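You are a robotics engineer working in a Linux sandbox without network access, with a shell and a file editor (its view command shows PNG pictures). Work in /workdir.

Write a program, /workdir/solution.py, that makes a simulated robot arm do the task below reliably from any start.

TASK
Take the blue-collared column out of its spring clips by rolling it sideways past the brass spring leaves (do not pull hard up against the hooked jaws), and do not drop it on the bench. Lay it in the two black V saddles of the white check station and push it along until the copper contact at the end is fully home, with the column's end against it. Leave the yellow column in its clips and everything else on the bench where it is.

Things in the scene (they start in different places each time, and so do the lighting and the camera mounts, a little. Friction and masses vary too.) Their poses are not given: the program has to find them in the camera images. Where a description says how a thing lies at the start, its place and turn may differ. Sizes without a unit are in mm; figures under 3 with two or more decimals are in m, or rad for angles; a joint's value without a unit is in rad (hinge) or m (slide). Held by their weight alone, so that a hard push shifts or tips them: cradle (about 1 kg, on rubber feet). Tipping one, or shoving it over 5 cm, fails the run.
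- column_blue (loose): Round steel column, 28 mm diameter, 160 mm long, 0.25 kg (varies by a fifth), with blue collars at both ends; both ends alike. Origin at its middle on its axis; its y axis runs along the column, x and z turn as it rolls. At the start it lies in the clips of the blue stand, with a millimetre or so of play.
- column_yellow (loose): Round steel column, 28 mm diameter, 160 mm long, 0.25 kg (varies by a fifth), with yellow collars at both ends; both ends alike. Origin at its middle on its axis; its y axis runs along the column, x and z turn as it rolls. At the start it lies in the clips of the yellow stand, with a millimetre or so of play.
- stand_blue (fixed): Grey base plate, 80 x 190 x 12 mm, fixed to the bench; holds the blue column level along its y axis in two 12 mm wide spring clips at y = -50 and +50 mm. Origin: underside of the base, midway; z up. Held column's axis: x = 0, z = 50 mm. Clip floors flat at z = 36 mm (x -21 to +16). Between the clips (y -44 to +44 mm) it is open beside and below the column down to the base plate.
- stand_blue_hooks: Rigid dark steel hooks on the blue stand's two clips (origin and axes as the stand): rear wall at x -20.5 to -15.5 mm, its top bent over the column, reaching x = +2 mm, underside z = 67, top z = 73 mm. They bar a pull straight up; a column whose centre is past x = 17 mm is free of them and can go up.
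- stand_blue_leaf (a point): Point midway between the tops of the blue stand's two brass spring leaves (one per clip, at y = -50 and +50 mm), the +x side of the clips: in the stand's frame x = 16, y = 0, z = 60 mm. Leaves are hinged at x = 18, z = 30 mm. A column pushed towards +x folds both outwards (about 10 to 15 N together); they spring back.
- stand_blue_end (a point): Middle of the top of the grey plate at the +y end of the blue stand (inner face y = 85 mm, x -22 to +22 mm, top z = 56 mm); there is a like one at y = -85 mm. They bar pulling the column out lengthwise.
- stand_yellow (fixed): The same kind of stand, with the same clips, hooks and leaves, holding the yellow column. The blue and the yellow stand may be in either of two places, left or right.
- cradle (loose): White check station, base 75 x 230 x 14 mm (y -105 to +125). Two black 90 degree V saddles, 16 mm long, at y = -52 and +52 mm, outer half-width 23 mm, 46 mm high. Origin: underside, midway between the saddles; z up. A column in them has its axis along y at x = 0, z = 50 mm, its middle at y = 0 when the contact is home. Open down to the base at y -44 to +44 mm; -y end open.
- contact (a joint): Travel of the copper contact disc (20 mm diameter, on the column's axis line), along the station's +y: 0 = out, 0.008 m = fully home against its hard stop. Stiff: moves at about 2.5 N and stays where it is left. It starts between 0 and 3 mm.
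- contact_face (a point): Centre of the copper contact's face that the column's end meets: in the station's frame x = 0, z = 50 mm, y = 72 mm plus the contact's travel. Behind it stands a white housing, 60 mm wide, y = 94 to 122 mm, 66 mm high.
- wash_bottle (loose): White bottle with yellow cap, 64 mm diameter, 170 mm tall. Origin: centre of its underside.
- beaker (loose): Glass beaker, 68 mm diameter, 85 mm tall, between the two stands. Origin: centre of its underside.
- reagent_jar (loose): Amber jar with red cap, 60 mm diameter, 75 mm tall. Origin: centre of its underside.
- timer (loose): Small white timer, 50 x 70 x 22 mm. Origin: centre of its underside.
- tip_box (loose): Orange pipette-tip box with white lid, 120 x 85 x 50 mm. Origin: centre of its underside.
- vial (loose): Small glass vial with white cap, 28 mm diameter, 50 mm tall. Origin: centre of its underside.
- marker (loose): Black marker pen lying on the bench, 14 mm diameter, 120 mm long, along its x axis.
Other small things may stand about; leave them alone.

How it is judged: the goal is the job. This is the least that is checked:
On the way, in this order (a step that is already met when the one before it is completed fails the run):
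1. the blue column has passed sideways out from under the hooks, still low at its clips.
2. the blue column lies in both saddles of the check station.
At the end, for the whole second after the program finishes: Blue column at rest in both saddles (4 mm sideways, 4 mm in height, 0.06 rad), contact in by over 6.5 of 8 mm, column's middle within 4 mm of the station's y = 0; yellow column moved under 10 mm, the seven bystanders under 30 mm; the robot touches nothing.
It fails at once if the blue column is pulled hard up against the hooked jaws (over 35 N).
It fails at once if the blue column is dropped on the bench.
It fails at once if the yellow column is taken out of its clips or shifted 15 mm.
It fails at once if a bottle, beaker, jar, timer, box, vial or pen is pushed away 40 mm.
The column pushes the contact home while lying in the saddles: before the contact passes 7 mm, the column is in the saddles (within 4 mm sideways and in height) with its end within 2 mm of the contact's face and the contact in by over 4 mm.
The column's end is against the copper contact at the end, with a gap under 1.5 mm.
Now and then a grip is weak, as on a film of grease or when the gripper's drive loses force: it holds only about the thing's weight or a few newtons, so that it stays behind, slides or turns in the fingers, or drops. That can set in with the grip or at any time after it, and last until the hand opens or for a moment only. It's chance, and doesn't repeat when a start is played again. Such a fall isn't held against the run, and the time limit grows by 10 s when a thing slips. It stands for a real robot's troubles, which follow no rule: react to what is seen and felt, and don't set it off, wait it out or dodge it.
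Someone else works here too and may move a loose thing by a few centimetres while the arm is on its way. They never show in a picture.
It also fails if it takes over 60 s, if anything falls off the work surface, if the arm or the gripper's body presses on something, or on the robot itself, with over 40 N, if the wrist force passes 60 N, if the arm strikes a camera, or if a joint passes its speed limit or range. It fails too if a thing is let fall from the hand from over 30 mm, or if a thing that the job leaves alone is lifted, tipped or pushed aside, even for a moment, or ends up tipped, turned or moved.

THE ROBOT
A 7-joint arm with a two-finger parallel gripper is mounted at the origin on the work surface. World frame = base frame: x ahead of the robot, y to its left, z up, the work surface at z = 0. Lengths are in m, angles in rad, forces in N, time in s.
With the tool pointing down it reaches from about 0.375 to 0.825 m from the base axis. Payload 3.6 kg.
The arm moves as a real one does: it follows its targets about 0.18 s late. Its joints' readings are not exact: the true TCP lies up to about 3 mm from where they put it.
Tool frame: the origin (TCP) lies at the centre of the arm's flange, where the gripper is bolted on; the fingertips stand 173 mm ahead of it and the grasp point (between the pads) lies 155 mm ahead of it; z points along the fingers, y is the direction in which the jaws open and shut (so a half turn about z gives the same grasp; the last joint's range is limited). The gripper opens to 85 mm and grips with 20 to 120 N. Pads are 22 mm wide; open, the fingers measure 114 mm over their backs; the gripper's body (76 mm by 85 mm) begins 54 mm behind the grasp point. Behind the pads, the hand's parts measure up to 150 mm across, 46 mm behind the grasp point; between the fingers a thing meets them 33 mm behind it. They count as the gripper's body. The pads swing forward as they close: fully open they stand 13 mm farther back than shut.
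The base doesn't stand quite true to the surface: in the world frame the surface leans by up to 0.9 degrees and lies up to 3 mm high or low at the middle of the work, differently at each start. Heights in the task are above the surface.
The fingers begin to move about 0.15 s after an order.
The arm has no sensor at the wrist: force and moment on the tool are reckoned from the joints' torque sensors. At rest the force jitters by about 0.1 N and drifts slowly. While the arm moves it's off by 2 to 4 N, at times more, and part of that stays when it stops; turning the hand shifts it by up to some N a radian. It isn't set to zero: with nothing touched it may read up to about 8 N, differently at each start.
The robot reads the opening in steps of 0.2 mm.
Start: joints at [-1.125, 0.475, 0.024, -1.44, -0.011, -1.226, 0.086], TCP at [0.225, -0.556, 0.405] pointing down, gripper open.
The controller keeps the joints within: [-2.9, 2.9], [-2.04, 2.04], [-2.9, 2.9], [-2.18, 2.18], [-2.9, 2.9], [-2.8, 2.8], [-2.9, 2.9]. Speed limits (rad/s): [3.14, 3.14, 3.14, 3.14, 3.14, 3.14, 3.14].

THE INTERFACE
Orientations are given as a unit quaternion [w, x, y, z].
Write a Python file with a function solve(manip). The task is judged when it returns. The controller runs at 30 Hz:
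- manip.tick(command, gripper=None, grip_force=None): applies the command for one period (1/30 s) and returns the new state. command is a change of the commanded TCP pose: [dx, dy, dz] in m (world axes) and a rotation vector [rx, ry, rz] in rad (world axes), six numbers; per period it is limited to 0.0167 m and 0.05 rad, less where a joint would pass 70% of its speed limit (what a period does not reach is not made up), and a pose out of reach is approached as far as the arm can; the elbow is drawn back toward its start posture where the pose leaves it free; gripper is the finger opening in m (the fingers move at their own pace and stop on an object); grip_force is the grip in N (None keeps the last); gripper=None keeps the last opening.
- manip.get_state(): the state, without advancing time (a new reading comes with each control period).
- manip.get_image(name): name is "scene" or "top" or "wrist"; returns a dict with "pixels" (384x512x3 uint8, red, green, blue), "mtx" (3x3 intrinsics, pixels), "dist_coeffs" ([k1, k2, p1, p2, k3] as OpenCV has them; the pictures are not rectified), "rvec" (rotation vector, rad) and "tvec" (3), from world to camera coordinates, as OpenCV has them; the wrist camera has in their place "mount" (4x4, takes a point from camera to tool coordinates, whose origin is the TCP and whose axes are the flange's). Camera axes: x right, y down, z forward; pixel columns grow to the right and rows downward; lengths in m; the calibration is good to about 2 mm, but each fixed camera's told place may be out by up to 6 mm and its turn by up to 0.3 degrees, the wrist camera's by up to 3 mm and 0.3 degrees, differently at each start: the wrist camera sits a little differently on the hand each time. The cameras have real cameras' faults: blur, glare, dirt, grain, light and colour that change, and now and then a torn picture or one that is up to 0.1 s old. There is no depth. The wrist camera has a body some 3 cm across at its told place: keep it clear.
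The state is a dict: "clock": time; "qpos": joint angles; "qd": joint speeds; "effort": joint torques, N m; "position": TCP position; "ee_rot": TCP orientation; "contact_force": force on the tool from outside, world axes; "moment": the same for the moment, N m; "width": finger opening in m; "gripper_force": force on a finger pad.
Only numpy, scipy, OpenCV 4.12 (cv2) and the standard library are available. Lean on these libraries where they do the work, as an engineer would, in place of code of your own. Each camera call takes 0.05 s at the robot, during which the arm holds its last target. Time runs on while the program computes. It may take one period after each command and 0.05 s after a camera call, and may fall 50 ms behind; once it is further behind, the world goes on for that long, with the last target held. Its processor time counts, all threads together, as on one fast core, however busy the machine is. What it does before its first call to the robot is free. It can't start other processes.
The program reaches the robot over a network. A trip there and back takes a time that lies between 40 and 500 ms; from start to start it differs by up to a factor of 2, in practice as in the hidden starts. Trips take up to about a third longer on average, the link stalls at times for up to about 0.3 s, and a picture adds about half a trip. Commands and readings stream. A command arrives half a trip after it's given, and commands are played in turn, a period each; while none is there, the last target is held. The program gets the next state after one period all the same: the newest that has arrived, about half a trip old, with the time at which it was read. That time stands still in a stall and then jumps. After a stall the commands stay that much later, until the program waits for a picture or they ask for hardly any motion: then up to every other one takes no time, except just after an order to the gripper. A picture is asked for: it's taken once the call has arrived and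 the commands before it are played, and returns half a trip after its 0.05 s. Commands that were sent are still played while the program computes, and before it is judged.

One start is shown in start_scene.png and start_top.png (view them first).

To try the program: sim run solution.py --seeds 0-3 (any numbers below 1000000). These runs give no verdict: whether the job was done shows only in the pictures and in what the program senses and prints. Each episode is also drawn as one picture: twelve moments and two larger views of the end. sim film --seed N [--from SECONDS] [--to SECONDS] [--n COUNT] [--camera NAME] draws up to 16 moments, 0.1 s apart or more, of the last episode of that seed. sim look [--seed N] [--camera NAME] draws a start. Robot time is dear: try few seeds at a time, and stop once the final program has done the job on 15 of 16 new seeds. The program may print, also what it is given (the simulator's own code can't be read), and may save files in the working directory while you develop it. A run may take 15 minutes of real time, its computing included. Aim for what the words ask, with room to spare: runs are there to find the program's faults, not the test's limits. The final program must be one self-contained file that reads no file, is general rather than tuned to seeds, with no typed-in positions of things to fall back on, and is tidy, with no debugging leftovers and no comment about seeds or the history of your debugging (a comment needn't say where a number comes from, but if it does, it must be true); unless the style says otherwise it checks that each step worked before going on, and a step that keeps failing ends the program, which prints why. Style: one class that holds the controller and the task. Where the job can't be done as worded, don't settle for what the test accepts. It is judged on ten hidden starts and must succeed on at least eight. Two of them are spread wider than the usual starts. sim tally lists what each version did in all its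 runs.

View /workdir/start_scene.png

View /workdir/start_top.png

```bash
cd /workdir; ls -la; sim --help; nproc; python3 -c "import sys,numpy,scipy,cv2;print(sys.version,numpy.__version__,scipy.__version__,cv2.__version__)"
```

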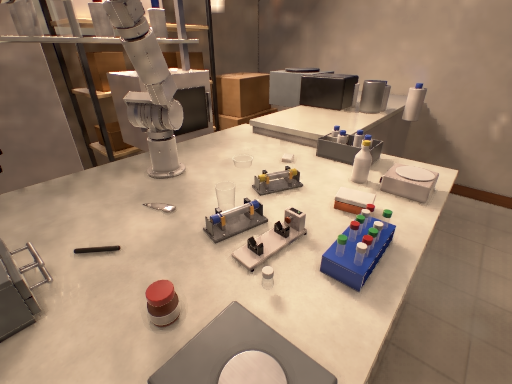

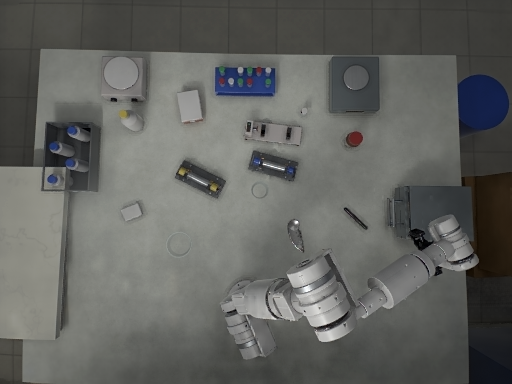

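```text
total 440
drwxr-xr-x  3 agent agent   4096 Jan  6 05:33 .
drwxr-xr-x 23 root  root    4096 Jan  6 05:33 ..
drwxr-xr-x  2 agent agent   4096 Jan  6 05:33 pics
-rw-r--r--  1 agent agent 227887 Jan  1  1970 start_scene.png
-rw-r--r--  1 agent agent 204939 Jan  1  1970 start_top.png
usage: sim [-h] {run,look,film,tally} ...

positional arguments:
  {run,look,film,tally}

options:
  -h, --help            show this help message and exit
4
3.13.15 (main, Aug  5 2026, 12:25:43) [GCC 15.3.0] 2.3.5 1.16.1 4.12.0
```

```bash
cd /workdir; for c in run look film tally; do sim $c --help; done; ls -la pics; sim tally; python3 -c "import matplotlib; print(matplotlib.__version__)"; pip list 2>/dev/null
```

```bash
cd /workdir; python3 -c "
import cv2
a=cv2.imread('start_top.png');b=cv2.imread('start_scene.png')
cv2.imwrite('/tmp/a.png',np.hstack([cv2.resize(a[100:220,160:320],None,fx=5,fy=5,interpolation=cv2.INTER_CUBIC),cv2.resize(b[160:280,180:340],None,fx=5,fy=5,interpolation=cv2.INTER_CUBIC)])) if (np:=__import__('numpy')) else 0"
```

View /tmp/a.png

```text
usage: sim run [-h] [--seeds SEEDS] [--film] program

positional arguments:
  program

options:
  -h, --help     show this help message and exit
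  --seeds SEEDS
  --film
usage: sim look [-h] [--seed SEED] [--camera CAMERA]

options:
  -h, --help       show this help message and exit
  --seed SEED
  --camera CAMERA
usage: sim film [-h] [--seed SEED] [--from START] [--to STOP] [--n N]
                [--camera CAMERA]

options:
  -h, --help       show this help message and exit
  --seed SEED
  --from START
  --to STOP
  --n N
  --camera CAMERA
usage: sim tally [-h] [program]

positional arguments:
  program

options:
  -h, --help  show this help message and exit
total 8
drwxr-xr-x 2 agent agent 4096 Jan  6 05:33 .
drwxr-xr-x 3 agent agent 4096 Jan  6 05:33 ..
no runs yet
Traceback (most recent call last):
  File "<string>", line 1, in <module>
    import matplotlib; print(matplotlib.__version__)
    ^^^^^^^^^^^^^^^^^
ModuleNotFoundError: No module named 'matplotlib'
```

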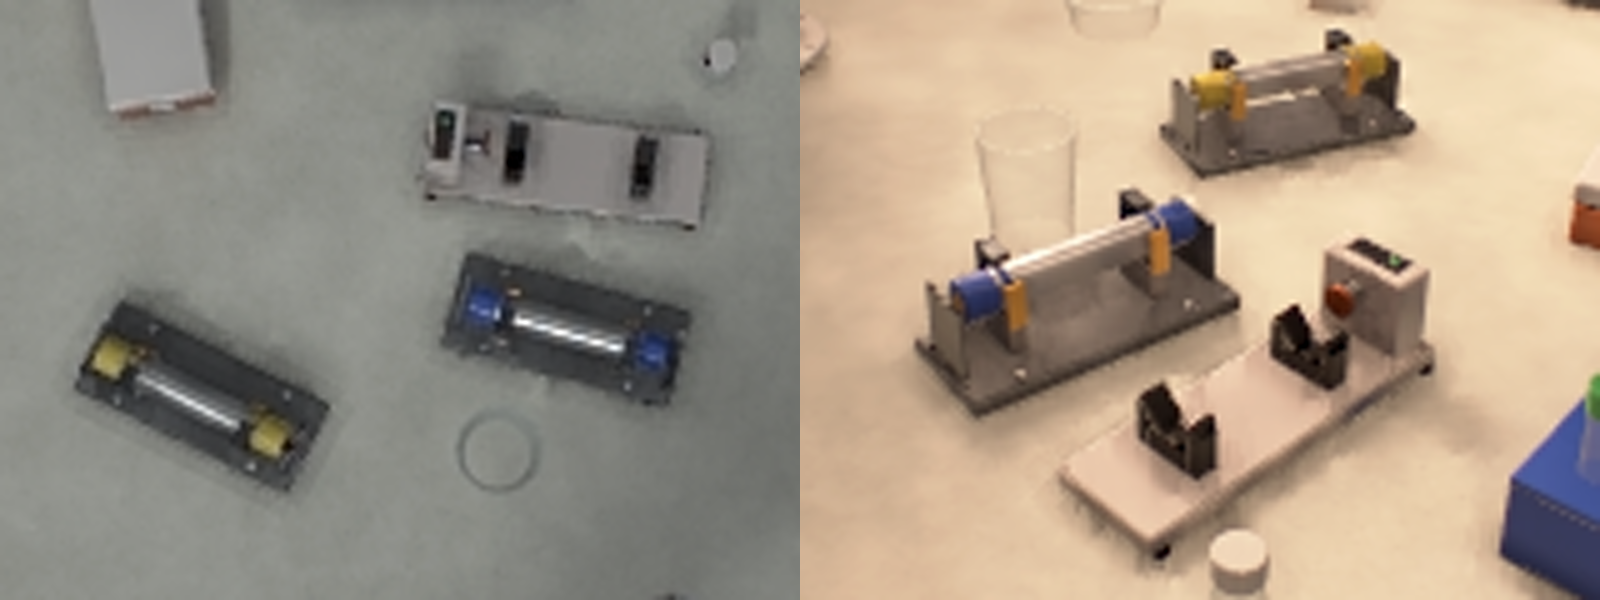

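```bash
cd /workdir; for s in 0 1 2; do time sim look --seed $s --camera top; done; sim look --seed 0 --camera wrist; sim look --seed 0; ls -la pics
```

```text
picture: /workdir/pics/look_1.png
picture: /workdir/pics/look_2.png
picture: /workdir/pics/look_3.png
picture: /workdir/pics/look_4.png
picture: /workdir/pics/look_5.png
total 1352
drwxr-xr-x 2 agent agent   4096 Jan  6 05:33 .
drwxr-xr-x 3 agent agent   4096 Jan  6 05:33 ..
-rw-r--r-- 1 agent agent 199903 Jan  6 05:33 look_1.png
-rw-r--r-- 1 agent agent 215685 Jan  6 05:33 look_2.png
-rw-r--r-- 1 agent agent 330422 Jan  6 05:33 look_3.png
-rw-r--r-- 1 agent agent 249169 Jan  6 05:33 look_4.png
-rw-r--r-- 1 agent agent 374019 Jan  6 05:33 look_5.png

real	0m5.637s
user	0m0.045s
sys	0m0.010s

real	0m5.508s
user	0m0.034s
sys	0m0.011s

real	0m5.325s
user	0m0.043s
sys	0m0.011s
```

```bash
cd /workdir; for s in 3 4 5 6 7 8 9 10 11; do sim look --seed $s --camera top; done; python3 -c "
import cv2,numpy as np
ims=[cv2.imread(f'pics/look_{i}.png') for i in [1,2,3,6,7,8,9,10,11,12,13,14]]
print([i.shape for i in ims], cv2.imread('pics/look_5.png').shape)
cv2.imwrite('/tmp/a.png',np.vstack([np.hstack(ims[i:i+4]) for i in (0,4,8)]))"
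```

View /tmp/a.png

View /workdir/pics/look_4.png

View /workdir/pics/look_5.png

```text
picture: /workdir/pics/look_6.png
picture: /workdir/pics/look_7.png
picture: /workdir/pics/look_8.png
picture: /workdir/pics/look_9.png
picture: /workdir/pics/look_10.png
picture: /workdir/pics/look_11.png
picture: /workdir/pics/look_12.png
picture: /workdir/pics/look_13.png
picture: /workdir/pics/look_14.png
[(384, 512, 3), (384, 512, 3), (384, 512, 3), (384, 512, 3), (384, 512, 3), (384, 512, 3), (384, 512, 3), (384, 512, 3), (384, 512, 3), (384, 512, 3), (384, 512, 3), (384, 512, 3)] (384, 512, 3)
```

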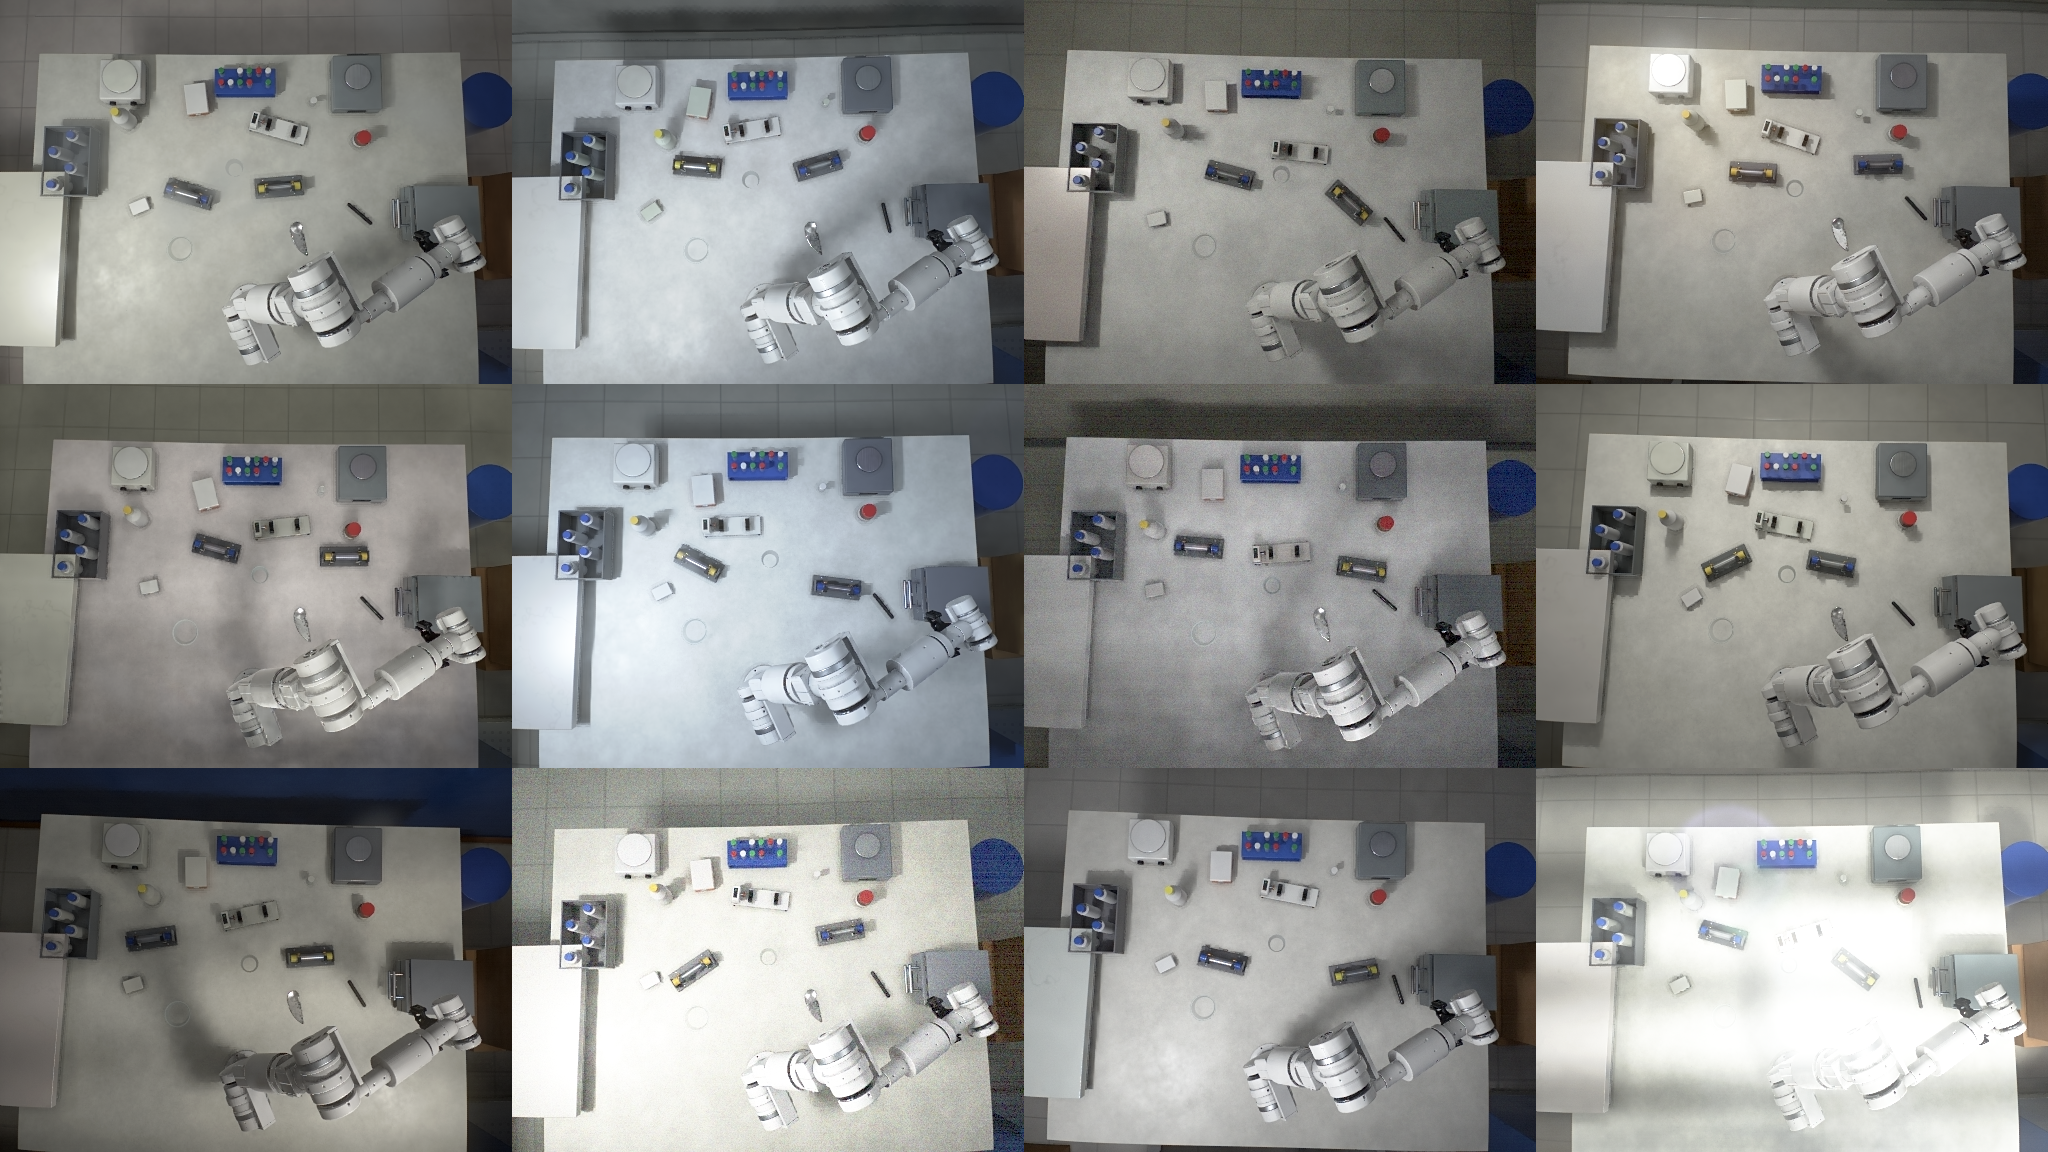

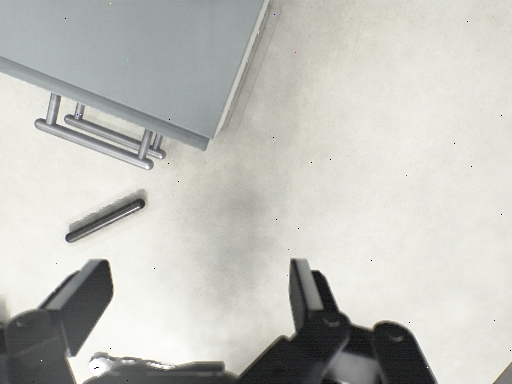

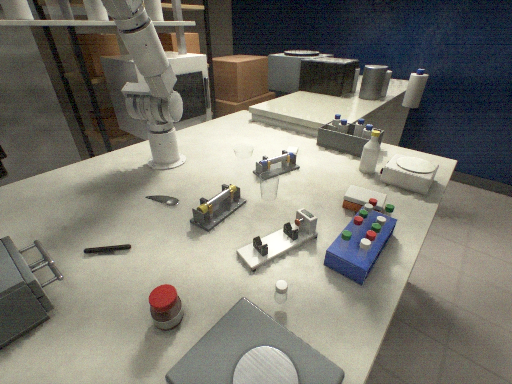

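```bash
mkdir -p /workdir/dev /workdir/data; cd /workdir; cat > dev/probe.py <<'E'
import numpy as np, pickle, time
from scipy.spatial.transform import Rotation as R
def solve(m):
    np.set_printoptions(precision=4,suppress=True,linewidth=200)
    s=m.get_state(); print(s)
    out=[]
    for n in ('top','scene','wrist'):
        im=m.get_image(n); print(n,{k:v for k,v in im.items() if k!='pixels'}, m.get_state()['clock']); out.append((n,im,m.get_state()))
    for i in range(50):
        s=m.tick([0,0,0.004 if i<10 else 0,0,0,0], gripper=0.05 if i>=20 else None)
        print(i,round(s['clock'],3),np.array(s['position']),np.array(s['contact_force']),s['width'],s['gripper_force'])
    pickle.dump(out,open('/workdir/data/probe.pkl','wb'))
E
time sim run dev/probe.py --seeds 0; ls data pics
```

```text
seed 0: ran (3.52 s)
  peaks (forces smoothed over 0.04 s; joint_speed as a share of its limit): {'wrist_N': 0.7, 'joint_speed': 0.08}
  printed:
    {'clock': 0.0, 'qpos': array([-1.1216,  0.4755,  0.0264, -1.4404, -0.0082, -1.2248,  0.0854]), 'qd': array([-0.0021, -0.0011, -0.0015,  0.    ,  0.001 ,  0.0022, -0.0002]), 'effort': array([ -1.4548, -49.2358,  -3.6128,  19.8026,  -1.865 ,   0.2544,   0.0531]), 'position': array([ 0.229 , -0.5548,  0.4043]), 'ee_rot': array([-0.0017,  0.8309, -0.5565,  0.0015]), 'contact_force': array([ 1.7754,  1.1245, -1.7376]), 'moment': array([ 0.1812, -0.2216,  0.0415]), 'gripper_force': 0.0, 'width': 0.08543999999999999}
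    top {'mtx': array([[393.6 ,   0.  , 255.58],
           [  0.  , 393.6 , 167.1 ],
           [  0.  ,   0.  ,   1.  ]]), 'dist_coeffs': array([ 0.16, -0.22,  0.  ,  0.  ,  0.  ]), 'rvec': array([ 2.1515, -2.1683,  0.1149]), 'tvec': array([-0.0163,  0.5338,  1.5233])} 0.1333
    scene {'mtx': array([[264.2133,   0.    , 255.5   ],
           [  0.    , 264.2133, 191.5   ],
           [  0.    ,   0.    ,   1.    ]]), 'dist_coeffs': array([-0.0033,  0.0014,  0.    ,  0.    ,  0.    ]), 'rvec': array([ 2.0246,  0.7287, -0.3967]), 'tvec': array([-0.3962, -0.1251,  1.185 ])} 0.2667
    wrist {'mtx': array([[314.368,   0.   , 249.524],
           [  0.   , 313.496, 193.508],
           [  0.   ,   0.   ,   1.   ]]), 'dist_coeffs': array([-0.0515,  0.0546, -0.0006,  0.0004, -0.0178]), 'mount': array([[-0.0006, -0.9456, -0.3253,  0.0831],
           [ 1.    , -0.0006, -0.0002,  0.0251],
           [ 0.    , -0.3253,  0.9456,  0.0309],
           [ 0.    ,  0.    ,  0.    ,  1.    ]])} 0.4667
    0 0.492 [ 0.229  -0.5549  0.4044] [ 1.4299  0.1987 -1.935 ] 0.08543999999999999 0.0
    1 0.525 [ 0.229  -0.5549  0.4044] [ 1.4835  0.004  -1.9632] 0.08543999999999999 0.0
    2 0.558 [ 0.229  -0.5548  0.4044] [ 1.3236 -0.0417 -1.7545] 0.08543999999999999 0.0
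    3 0.592 [ 0.229  -0.5549  0.4044] [ 1.4506  0.3657 -2.2867] 0.08543999999999999 0.0
    4 0.633 [ 0.2291 -0.5549  0.4047] [ 2.0333 -0.2029 -2.5329] 0.08543999999999999 0.0
    5 0.667 [ 0.229  -0.5549  0.4057] [ 1.3988  0.4677 -2.6531] 0.08543999999999999 0.0
    6 0.692 [ 0.229  -0.5549  0.407 ] [ 0.4209  1.774  -3.4933] 0.08543999999999999 0.0
    7 0.733 [ 0.2286 -0.555   0.4101] [ 3.146   3.0175 -4.6973] 0.08543999999999999 0.0
    8 0.767 [ 0.2282 -0.5552  0.413 ] [ 0.6013  2.5866 -2.3574] 0.08543999999999999 0.0
    9 0.8 [ 0.2277 -0.5553  0.4162] [ 1.4451  2.4961 -2.832 ] 0.08543999999999999 0.0
    10 0.833 [ 0.2272 -0.5555  0.4196] [ 0.7922  2.3351 -0.5389] 0.08543999999999999 0.0
    11 0.858 [ 0.2268 -0.5556  0.4222] [ 2.4247 -0.2983 -2.7581] 0.08543999999999999 0.0
    12 0.9 [ 0.2263 -0.5558  0.4268] [ 1.7899  2.4116 -3.7347] 0.08543999999999999 0.0
    13 0.933 [ 0.226  -0.5559  0.4306] [ 1.1795  1.0249 -3.6398] 0.08543999999999999 0.0
    14 0.958 [ 0.2258 -0.556   0.4334] [ 1.7427  2.0417 -3.317 ] 0.08543999999999999 0.0
    15 1.0 [ 0.2256 -0.556   0.4373] [ 1.6681  2.1516 -2.8214] 0.08543999999999999 0.0
    16 1.025 [ 0.2256 -0.5561  0.4391] [ 3.0154  2.0533 -2.1848] 0.08543999999999999 0.0
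    17 1.058 [ 0.2255 -0.5561  0.4409] [ 1.3603  1.7423 -2.3292] 0.08543999999999999 0.0
    18 1.1 [ 0.2254 -0.556   0.4423] [ 1.3317  1.1937 -2.8025] 0.08543999999999999 0.0
    19 1.133 [ 0.2254 -0.556   0.443 ] [ 1.5325  1.9115 -3.6614] 0.08543999999999999 0.0
    20 1.167 [ 0.2253 -0.556   0.4434] [ 1.3085  1.5365 -2.9883] 0.08543999999999999 0.0
    21 1.2 [ 0.2253 -0.5561  0.4438] [ 2.1303  2.1103 -3.2569] 0.08543999999999999 0.0
    22 1.233 [ 0.2252 -0.5561  0.444 ] [ 2.3311  1.1123 -3.4333] 0.08543999999999999 0.0
    23 1.258 [ 0.2252 -0.5561  0.4441] [ 2.5372  1.1181 -2.547 ] 0.08543999999999999 0.0
    24 1.3 [ 0.2252 -0.5561  0.4442] [ 2.0342  0.9712 -2.0054] 0.08543999999999999 0.0
    25 1.333 [ 0.2252 -0.5561  0.4443] [ 1.8351  1.2218 -2.0039] 0.08543999999999999 0.0
    26 1.367 [ 0.2252 -0.5561  0.4444] [ 1.6523  1.4204 -2.0227] 0.08543999999999999 0.0
    27 1.4 [ 0.2252 -0.5561  0.4444] [ 2.0202  1.6686 -2.7205] 0.08205799999999999 0.0
    28 1.433 [ 0.2252 -0.5561  0.4445] [ 1.947   1.5531 -2.3835] 0.077608 0.0
    29 1.467 [ 0.2252 -0.5561  0.4445] [ 2.136   1.7161 -2.3596] 0.073158 0.0
    30 1.5 [ 0.2252 -0.5561  0.4445] [ 2.0141  1.7396 -2.5841] 0.06853 0.0
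    31 1.525 [ 0.2252 -0.5561  0.4445] [ 2.0197  1.558  -2.2592] 0.065148 0.0
    32 1.567 [ 0.2252 -0.5561  0.4445] [ 1.911   1.5908 -2.4908] 0.059095999999999996 0.0
    33 1.6 [ 0.2252 -0.5561  0.4446] [ 2.0213  1.992  -2.715 ] 0.05411199999999999 0.0
    34 1.633 [ 0.2252 -0.5561  0.4446] [ 2.1543  1.6046 -2.419 ] 0.050552 0.0
    35 1.667 [ 0.2252 -0.5561  0.4446] [ 2.4081  2.0123 -2.7076] 0.050018 0.0
    36 1.7 [ 0.2252 -0.5561  0.4446] [ 2.2272  1.7561 -2.669 ] 0.050018 0.0
    37 1.733 [ 0.2252 -0.5561  0.4446] [ 2.1787  1.8709 -2.8135] 0.050018 0.0
    38 1.767 [ 0.2252 -0.5561  0.4446] [ 2.4315  1.8506 -2.957 ] 0.050018 0.0
    39 1.8 [ 0.2252 -0.5561  0.4446] [ 2.529   1.8764 -2.8121] 0.050018 0.0
    40 1.833 [ 0.2252 -0.5561  0.4446] [ 2.4811  1.8234 -2.9491] 0.050018 0.0
    41 1.867 [ 0.2252 -0.5561  0.4446] [ 2.5449  1.9758 -2.7936] 0.050018 0.0
    42 1.9 [ 0.2252 -0.5561  0.4446] [ 2.6499  2.0938 -2.8858] 0.050018 0.0
    43 1.933 [ 0.2252 -0.5561  0.4447] [ 2.6768  2.0261 -2.8419] 0.050018 0.0
    44 1.967 [ 0.2252 -0.5561  0.4447] [ 2.7101  2.0605 -2.873 ] 0.050018 0.0
    45 2.0 [ 0.2252 -0.5561  0.4447] [ 2.6685  1.9503 -2.8581] 0.050018 0.0
    46 2.033 [ 0.2252 -0.5561  0.4447] [ 2.7573  2.2335 -2.9924] 0.050018 0.0
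    47 2.067 [ 0.2252 -0.5561  0.4447] [ 2.7568  2.006  -3.1836] 0.050018 0.0
    48 2.1 [ 0.2252 -0.5561  0.4447] [ 2.6449  2.0642 -3.1445] 0.050018 0.0
    49 2.125 [ 0.2252 -0.5561  0.4447] [ 2.5245  2.0958 -3.2846] 0.050018 0.0
seed 0 drawn, picture: /workdir/pics/film_1_0.png
1 run
data:
probe.pkl

pics:
film_1_0.png
look_1.png
look_10.png
look_11.png
look_12.png
look_13.png
look_14.png
look_2.png
look_3.png
look_4.png
look_5.png
look_6.png
look_7.png
look_8.png
look_9.png

real	0m16.381s
user	0m0.032s
sys	0m0.023s
```

```bash
cd /workdir; mkdir -p data/top; i=0; for n in 1 2 3 6 7 8 9 10 11 12 13 14; do cp pics/look_$n.png data/top/$i.png; i=$((i+1)); done; for s in $(seq 12 35); do f=$(sim look --seed $s --camera top | sed 's/picture: //'); cp $f data/top/$s.png; done; python3 -c "
import cv2,numpy as np
ims=[cv2.imread(f'data/top/{i}.png')[50:270,90:430] for i in range(12,36)]
cv2.imwrite('/tmp/a.png',np.vstack([np.hstack(ims[i:i+6]) for i in (0,6,12,18)]))"
```

View /tmp/a.png

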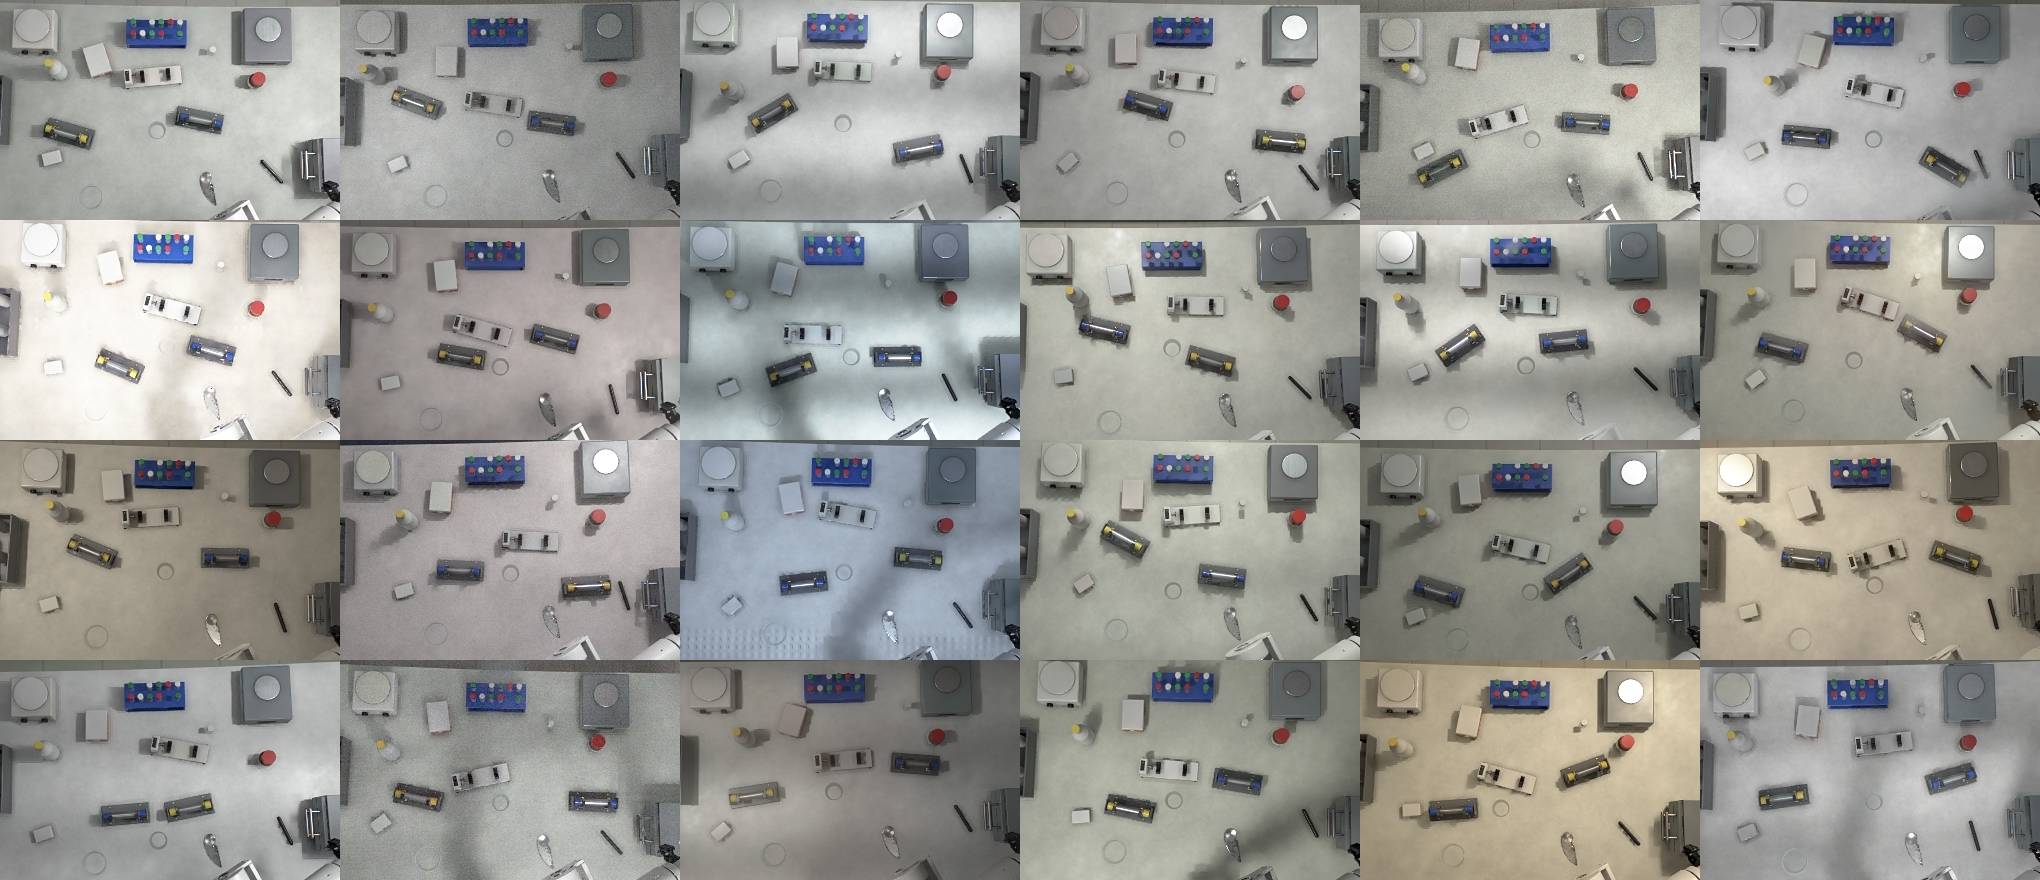

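```bash
cd /workdir; cat > dev/coarse.py <<'E'
import numpy as np, cv2, pickle, time
from scipy.spatial.transform import Rotation as R
class View:
    def __init__(s, im, st=None):
        s.rgb=im['pixels']; s.K=np.array(im['mtx'],float); s.d=np.array(im['dist_coeffs'],float)
        if 'mount' in im:
            T=np.eye(4); T[:3,:3]=R.from_quat(st['ee_rot'],scalar_first=True).as_matrix(); T[:3,3]=st['position']
            s.W=np.linalg.inv(T@im['mount'])
        else:
            s.W=np.eye(4); s.W[:3,:3]=R.from_rotvec(np.ravel(im['rvec'])).as_matrix(); s.W[:3,3]=np.ravel(im['tvec'])
    def project(s,P):
        c=P@s.W[:3,:3].T+s.W[:3,3]
        x,y=c[...,0]/c[...,2],c[...,1]/c[...,2]; r=np.minimum(x*x+y*y,1.3)
        k1,k2,p1,p2,k3=s.d; f=1+r*(k1+r*(k2+r*k3))
        return np.stack([s.K[0,0]*(x*f+2*p1*x*y+p2*(r+2*x*x))+s.K[0,2], s.K[1,1]*(y*f+p1*(r+2*y*y)+2*p2*x*y)+s.K[1,2]],-1)
def pts(xs,ys,z,v): return [(x/1e3,y/1e3,z/1e3,v) for x in xs for y in ys]
STAND_L=pts((-32,32),(-85,-60,-30,0,30,60,85),12,0)+pts((-50,50),(-80,-40,0,40,80),0,1)+pts((-25,0,25),(-108,108),0,1)
STAND_B=pts((-6,6),(-72,-64,64,72),55,1)+pts((-26,26),(-68,0,68),12,0)+pts((0,),(-95,-35,0,35,95),55,0)
ST_L=pts((-16,-6,6,16),(-52,52),40,0)+pts((-10,0,10),(108,),66,0.2)+pts((-18,0,18),(-92,-74,-30,-10,10,30),14,1)+pts((-32,32),(-52,52),14,1)+pts((-22,22),(76,),14,.9)
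def search(view,chan,model,xs,ys,yaws,cell):
    model=np.array(model); pad=int(0.14/cell)
    gx=xs[0]+cell*np.arange(-pad,int((xs[1]-xs[0])/cell)+pad); gy=ys[0]+cell*np.arange(-pad,int((ys[1]-ys[0])/cell)+pad)
    X,Y=np.meshgrid(gx,gy,indexing='ij'); lay={}
    for z in set(model[:,2]):
        uv=view.project(np.stack([X,Y,X*0+z],-1)).astype(np.float32)
        lay[z]=cv2.remap(chan,uv,None,cv2.INTER_LINEAR,borderMode=cv2.BORDER_REPLICATE)
    t=model[:,3]-model[:,3].mean(); t/=np.linalg.norm(t); t=t.astype(np.float32)
    H,W=len(gx)-2*pad,len(gy)-2*pad; out=[]
    for a in yaws:
        o=np.rint(model[:,:2]@np.array([[np.cos(a),np.sin(a)],[-np.sin(a),np.cos(a)]])/cell).astype(int)+pad
        S=np.stack([lay[z][i:i+H,j:j+W] for (i,j),z in zip(o,model[:,2])])
        S-=S.mean(0)
        out.append(np.tensordot(t,S,1)/np.sqrt(np.einsum('ijk,ijk->jk',S,S)+len(t)*3.0**2))
    return np.array(out),gx[pad:-pad],gy[pad:-pad]
def chans(v):
    f=cv2.GaussianBlur(v.rgb.astype(np.float32),(0,0),0.7)
    f*=np.median(f.mean(2))/np.median(f[::4,::4].reshape(-1,3),axis=0)
    return f.mean(2), f[...,2]-(f[...,0]+f[...,1])/2
def best(S,gx,gy,yaws):
    k,i,j=np.unravel_index(S.argmax(),S.shape); s=S.max(0); s2=s.copy(); s2[max(i-12,0):i+12,max(j-12,0):j+12]=-1
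    return gx[i],gy[j],yaws[k],s.max(),s2.max()
def find(v):
    L,B=chans(v); xs,ys=(0.28,0.84),(-0.58,0.58)
    ya=np.radians(np.arange(-90,90,6)); a,gx,gy=search(v,L,STAND_L,xs,ys,ya,.004); b,_,_=search(v,B,STAND_B,xs,ys,ya,.004)
    yb=np.radians(np.arange(-180,180,5)); c,_,_=search(v,L,ST_L,xs,ys,yb,.004)
    return best((a+b)/2,gx,gy,ya),best(c,gx,gy,yb)
if __name__=='__main__':
    im=pickle.load(open('data/probe.pkl','rb'))[0][1]; ims=[]
    for n in range(36):
        im['pixels']=cv2.imread(f'data/top/{n}.png')[...,::-1].copy(); v=View(im); t=time.time(); r=find(v)
        print(n,np.round(r[0],2),np.round(r[1],2),round(time.time()-t,2))
        o=im['pixels'][...,::-1].copy()
        for (x,y,a,*_),c in zip(r,((255,0,0),(0,0,255))):
            p=v.project(np.array([[x,y,.04],[x-.1*np.sin(a),y+.1*np.cos(a),.04]])).astype(int); cv2.line(o,p[0],p[1],c,2)
        ims.append(o[50:270,90:430])
    cv2.imwrite('/tmp/a.png',np.vstack([np.hstack(ims[i:i+6]) for i in range(0,36,6)]))
E
OMP_NUM_THREADS=1 python3 dev/coarse.py
```

View /tmp/a.png

```text
0 [ 0.43  0.25 -0.31  0.86  0.49] [ 0.69 -0.12 -0.26  0.93  0.76] 0.51
1 [ 0.54 -0.22  0.31  0.94  0.44] [0.69 0.03 0.17 0.95 0.86] 0.47
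2 [ 0.5   0.18 -0.31  0.94  0.47] [ 0.6  -0.11 -0.17  0.93  0.8 ] 0.43
3 [ 0.54 -0.36  0.    0.89  0.43] [ 0.66 -0.03 -0.35  0.93  0.76] 0.42
4 [ 0.55  0.14 -0.31  0.96  0.47] [ 0.64 -0.13  0.09  0.96  0.84] 0.48
5 [ 0.39 -0.29 -0.1   0.93  0.49] [0.64 0.11 0.09 0.92 0.83] 0.43
6 [ 0.56  0.3  -0.1   0.93  0.5 ] [ 0.53 -0.04  0.09  0.97  0.83] 0.41
7 [ 0.48 -0.18 -0.21  0.9   0.53] [ 0.64  0.   -0.17  0.96  0.85] 0.42
8 [0.52 0.4  0.1  0.91 0.47] [ 0.62 -0.    0.26  0.96  0.81] 0.36
9 [ 0.54 -0.31  0.21  0.95  0.49] [ 0.69 -0.   -0.09  0.95  0.81] 0.36
10 [ 0.44  0.21 -0.31  0.9   0.46] [ 0.71 -0.07 -0.17  0.95  0.76] 0.54
11 [ 0.54  0.26 -0.31  0.95  0.48] [ 0.54 -0.08  0.26  0.97  0.84] 0.48
12 [ 0.52 -0.15 -0.21  0.91  0.5 ] [0.7  0.02 0.09 0.96 0.84] 0.48
13 [ 0.51 -0.2  -0.1   0.92  0.45] [ 0.59  0.02 -0.17  0.94  0.85] 0.44
14 [ 0.4  -0.3   0.21  0.92  0.47] [ 0.72 -0.02 -0.09  0.94  0.78] 0.42
15 [ 0.58  0.14 -0.31  0.95  0.52] [ 0.68 -0.03 -0.17  0.97  0.83] 0.45
16 [ 0.51 -0.26 -0.1   0.93  0.48] [0.52 0.08 0.26 0.97 0.81] 0.47
17 [ 0.46  0.21 -0.1   0.91  0.45] [ 0.64 -0.07 -0.26  0.94  0.89] 0.43
18 [ 0.48 -0.2  -0.31  0.95  0.54] [ 0.65 -0.06 -0.26  0.98  0.85] 0.37
19 [ 0.53 -0.21 -0.31  0.93  0.49] [ 0.56  0.07 -0.26  0.98  0.84] 0.38
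20 [ 0.46 -0.22  0.    0.95  0.51] [ 0.55  0.1  -0.09  0.96  0.82] 0.45
21 [ 0.56  0.3  -0.21  0.89  0.5 ] [ 0.66 -0.07  0.    0.96  0.83] 0.38
22 [ 0.52 -0.17  0.1   0.89  0.49] [ 0.67 -0.04 -0.09  0.94  0.76] 0.39
23 [ 0.5   0.31 -0.31  0.88  0.48] [ 0.67 -0.05 -0.35  0.94  0.85] 0.4
24 [ 0.53 -0.26  0.    0.9   0.5 ] [0.7  0.03 0.09 0.94 0.81] 0.42
25 [ 0.48  0.16 -0.1   0.86  0.47] [ 0.6  -0.13 -0.09  0.94  0.81] 0.53
26 [0.43 0.15 0.1  0.94 0.47] [ 0.71 -0.04 -0.17  0.97  0.85] 0.49
27 [ 0.46 -0.16 -0.1   0.87  0.47] [ 0.71 -0.06  0.09  0.96  0.88] 0.5
28 [ 0.4   0.32 -0.31  0.88  0.58] [ 0.57 -0.01 -0.26  0.95  0.82] 0.43
29 [ 0.53  0.22 -0.1   0.89  0.54] [ 0.54 -0.07  0.26  0.95  0.87] 0.45
30 [0.39 0.14 0.1  0.93 0.51] [ 0.65 -0.08 -0.17  0.97  0.8 ] 0.4
31 [ 0.44 -0.36 -0.1   0.93  0.56] [0.54 0.07 0.26 0.93 0.87] 0.34
32 [ 0.59 -0.3  -0.1   0.91  0.47] [ 0.6  -0.02  0.09  0.9   0.85] 0.39
33 [ 0.52 -0.23 -0.21  0.92  0.45] [ 0.57  0.04 -0.09  0.95  0.82] 0.34
34 [0.41 0.27 0.1  0.92 0.53] [ 0.53  0.05 -0.26  0.98  0.81] 0.38
35 [ 0.53 -0.36  0.31  0.94  0.46] [ 0.68 -0.1   0.09  0.97  0.79] 0.35
```

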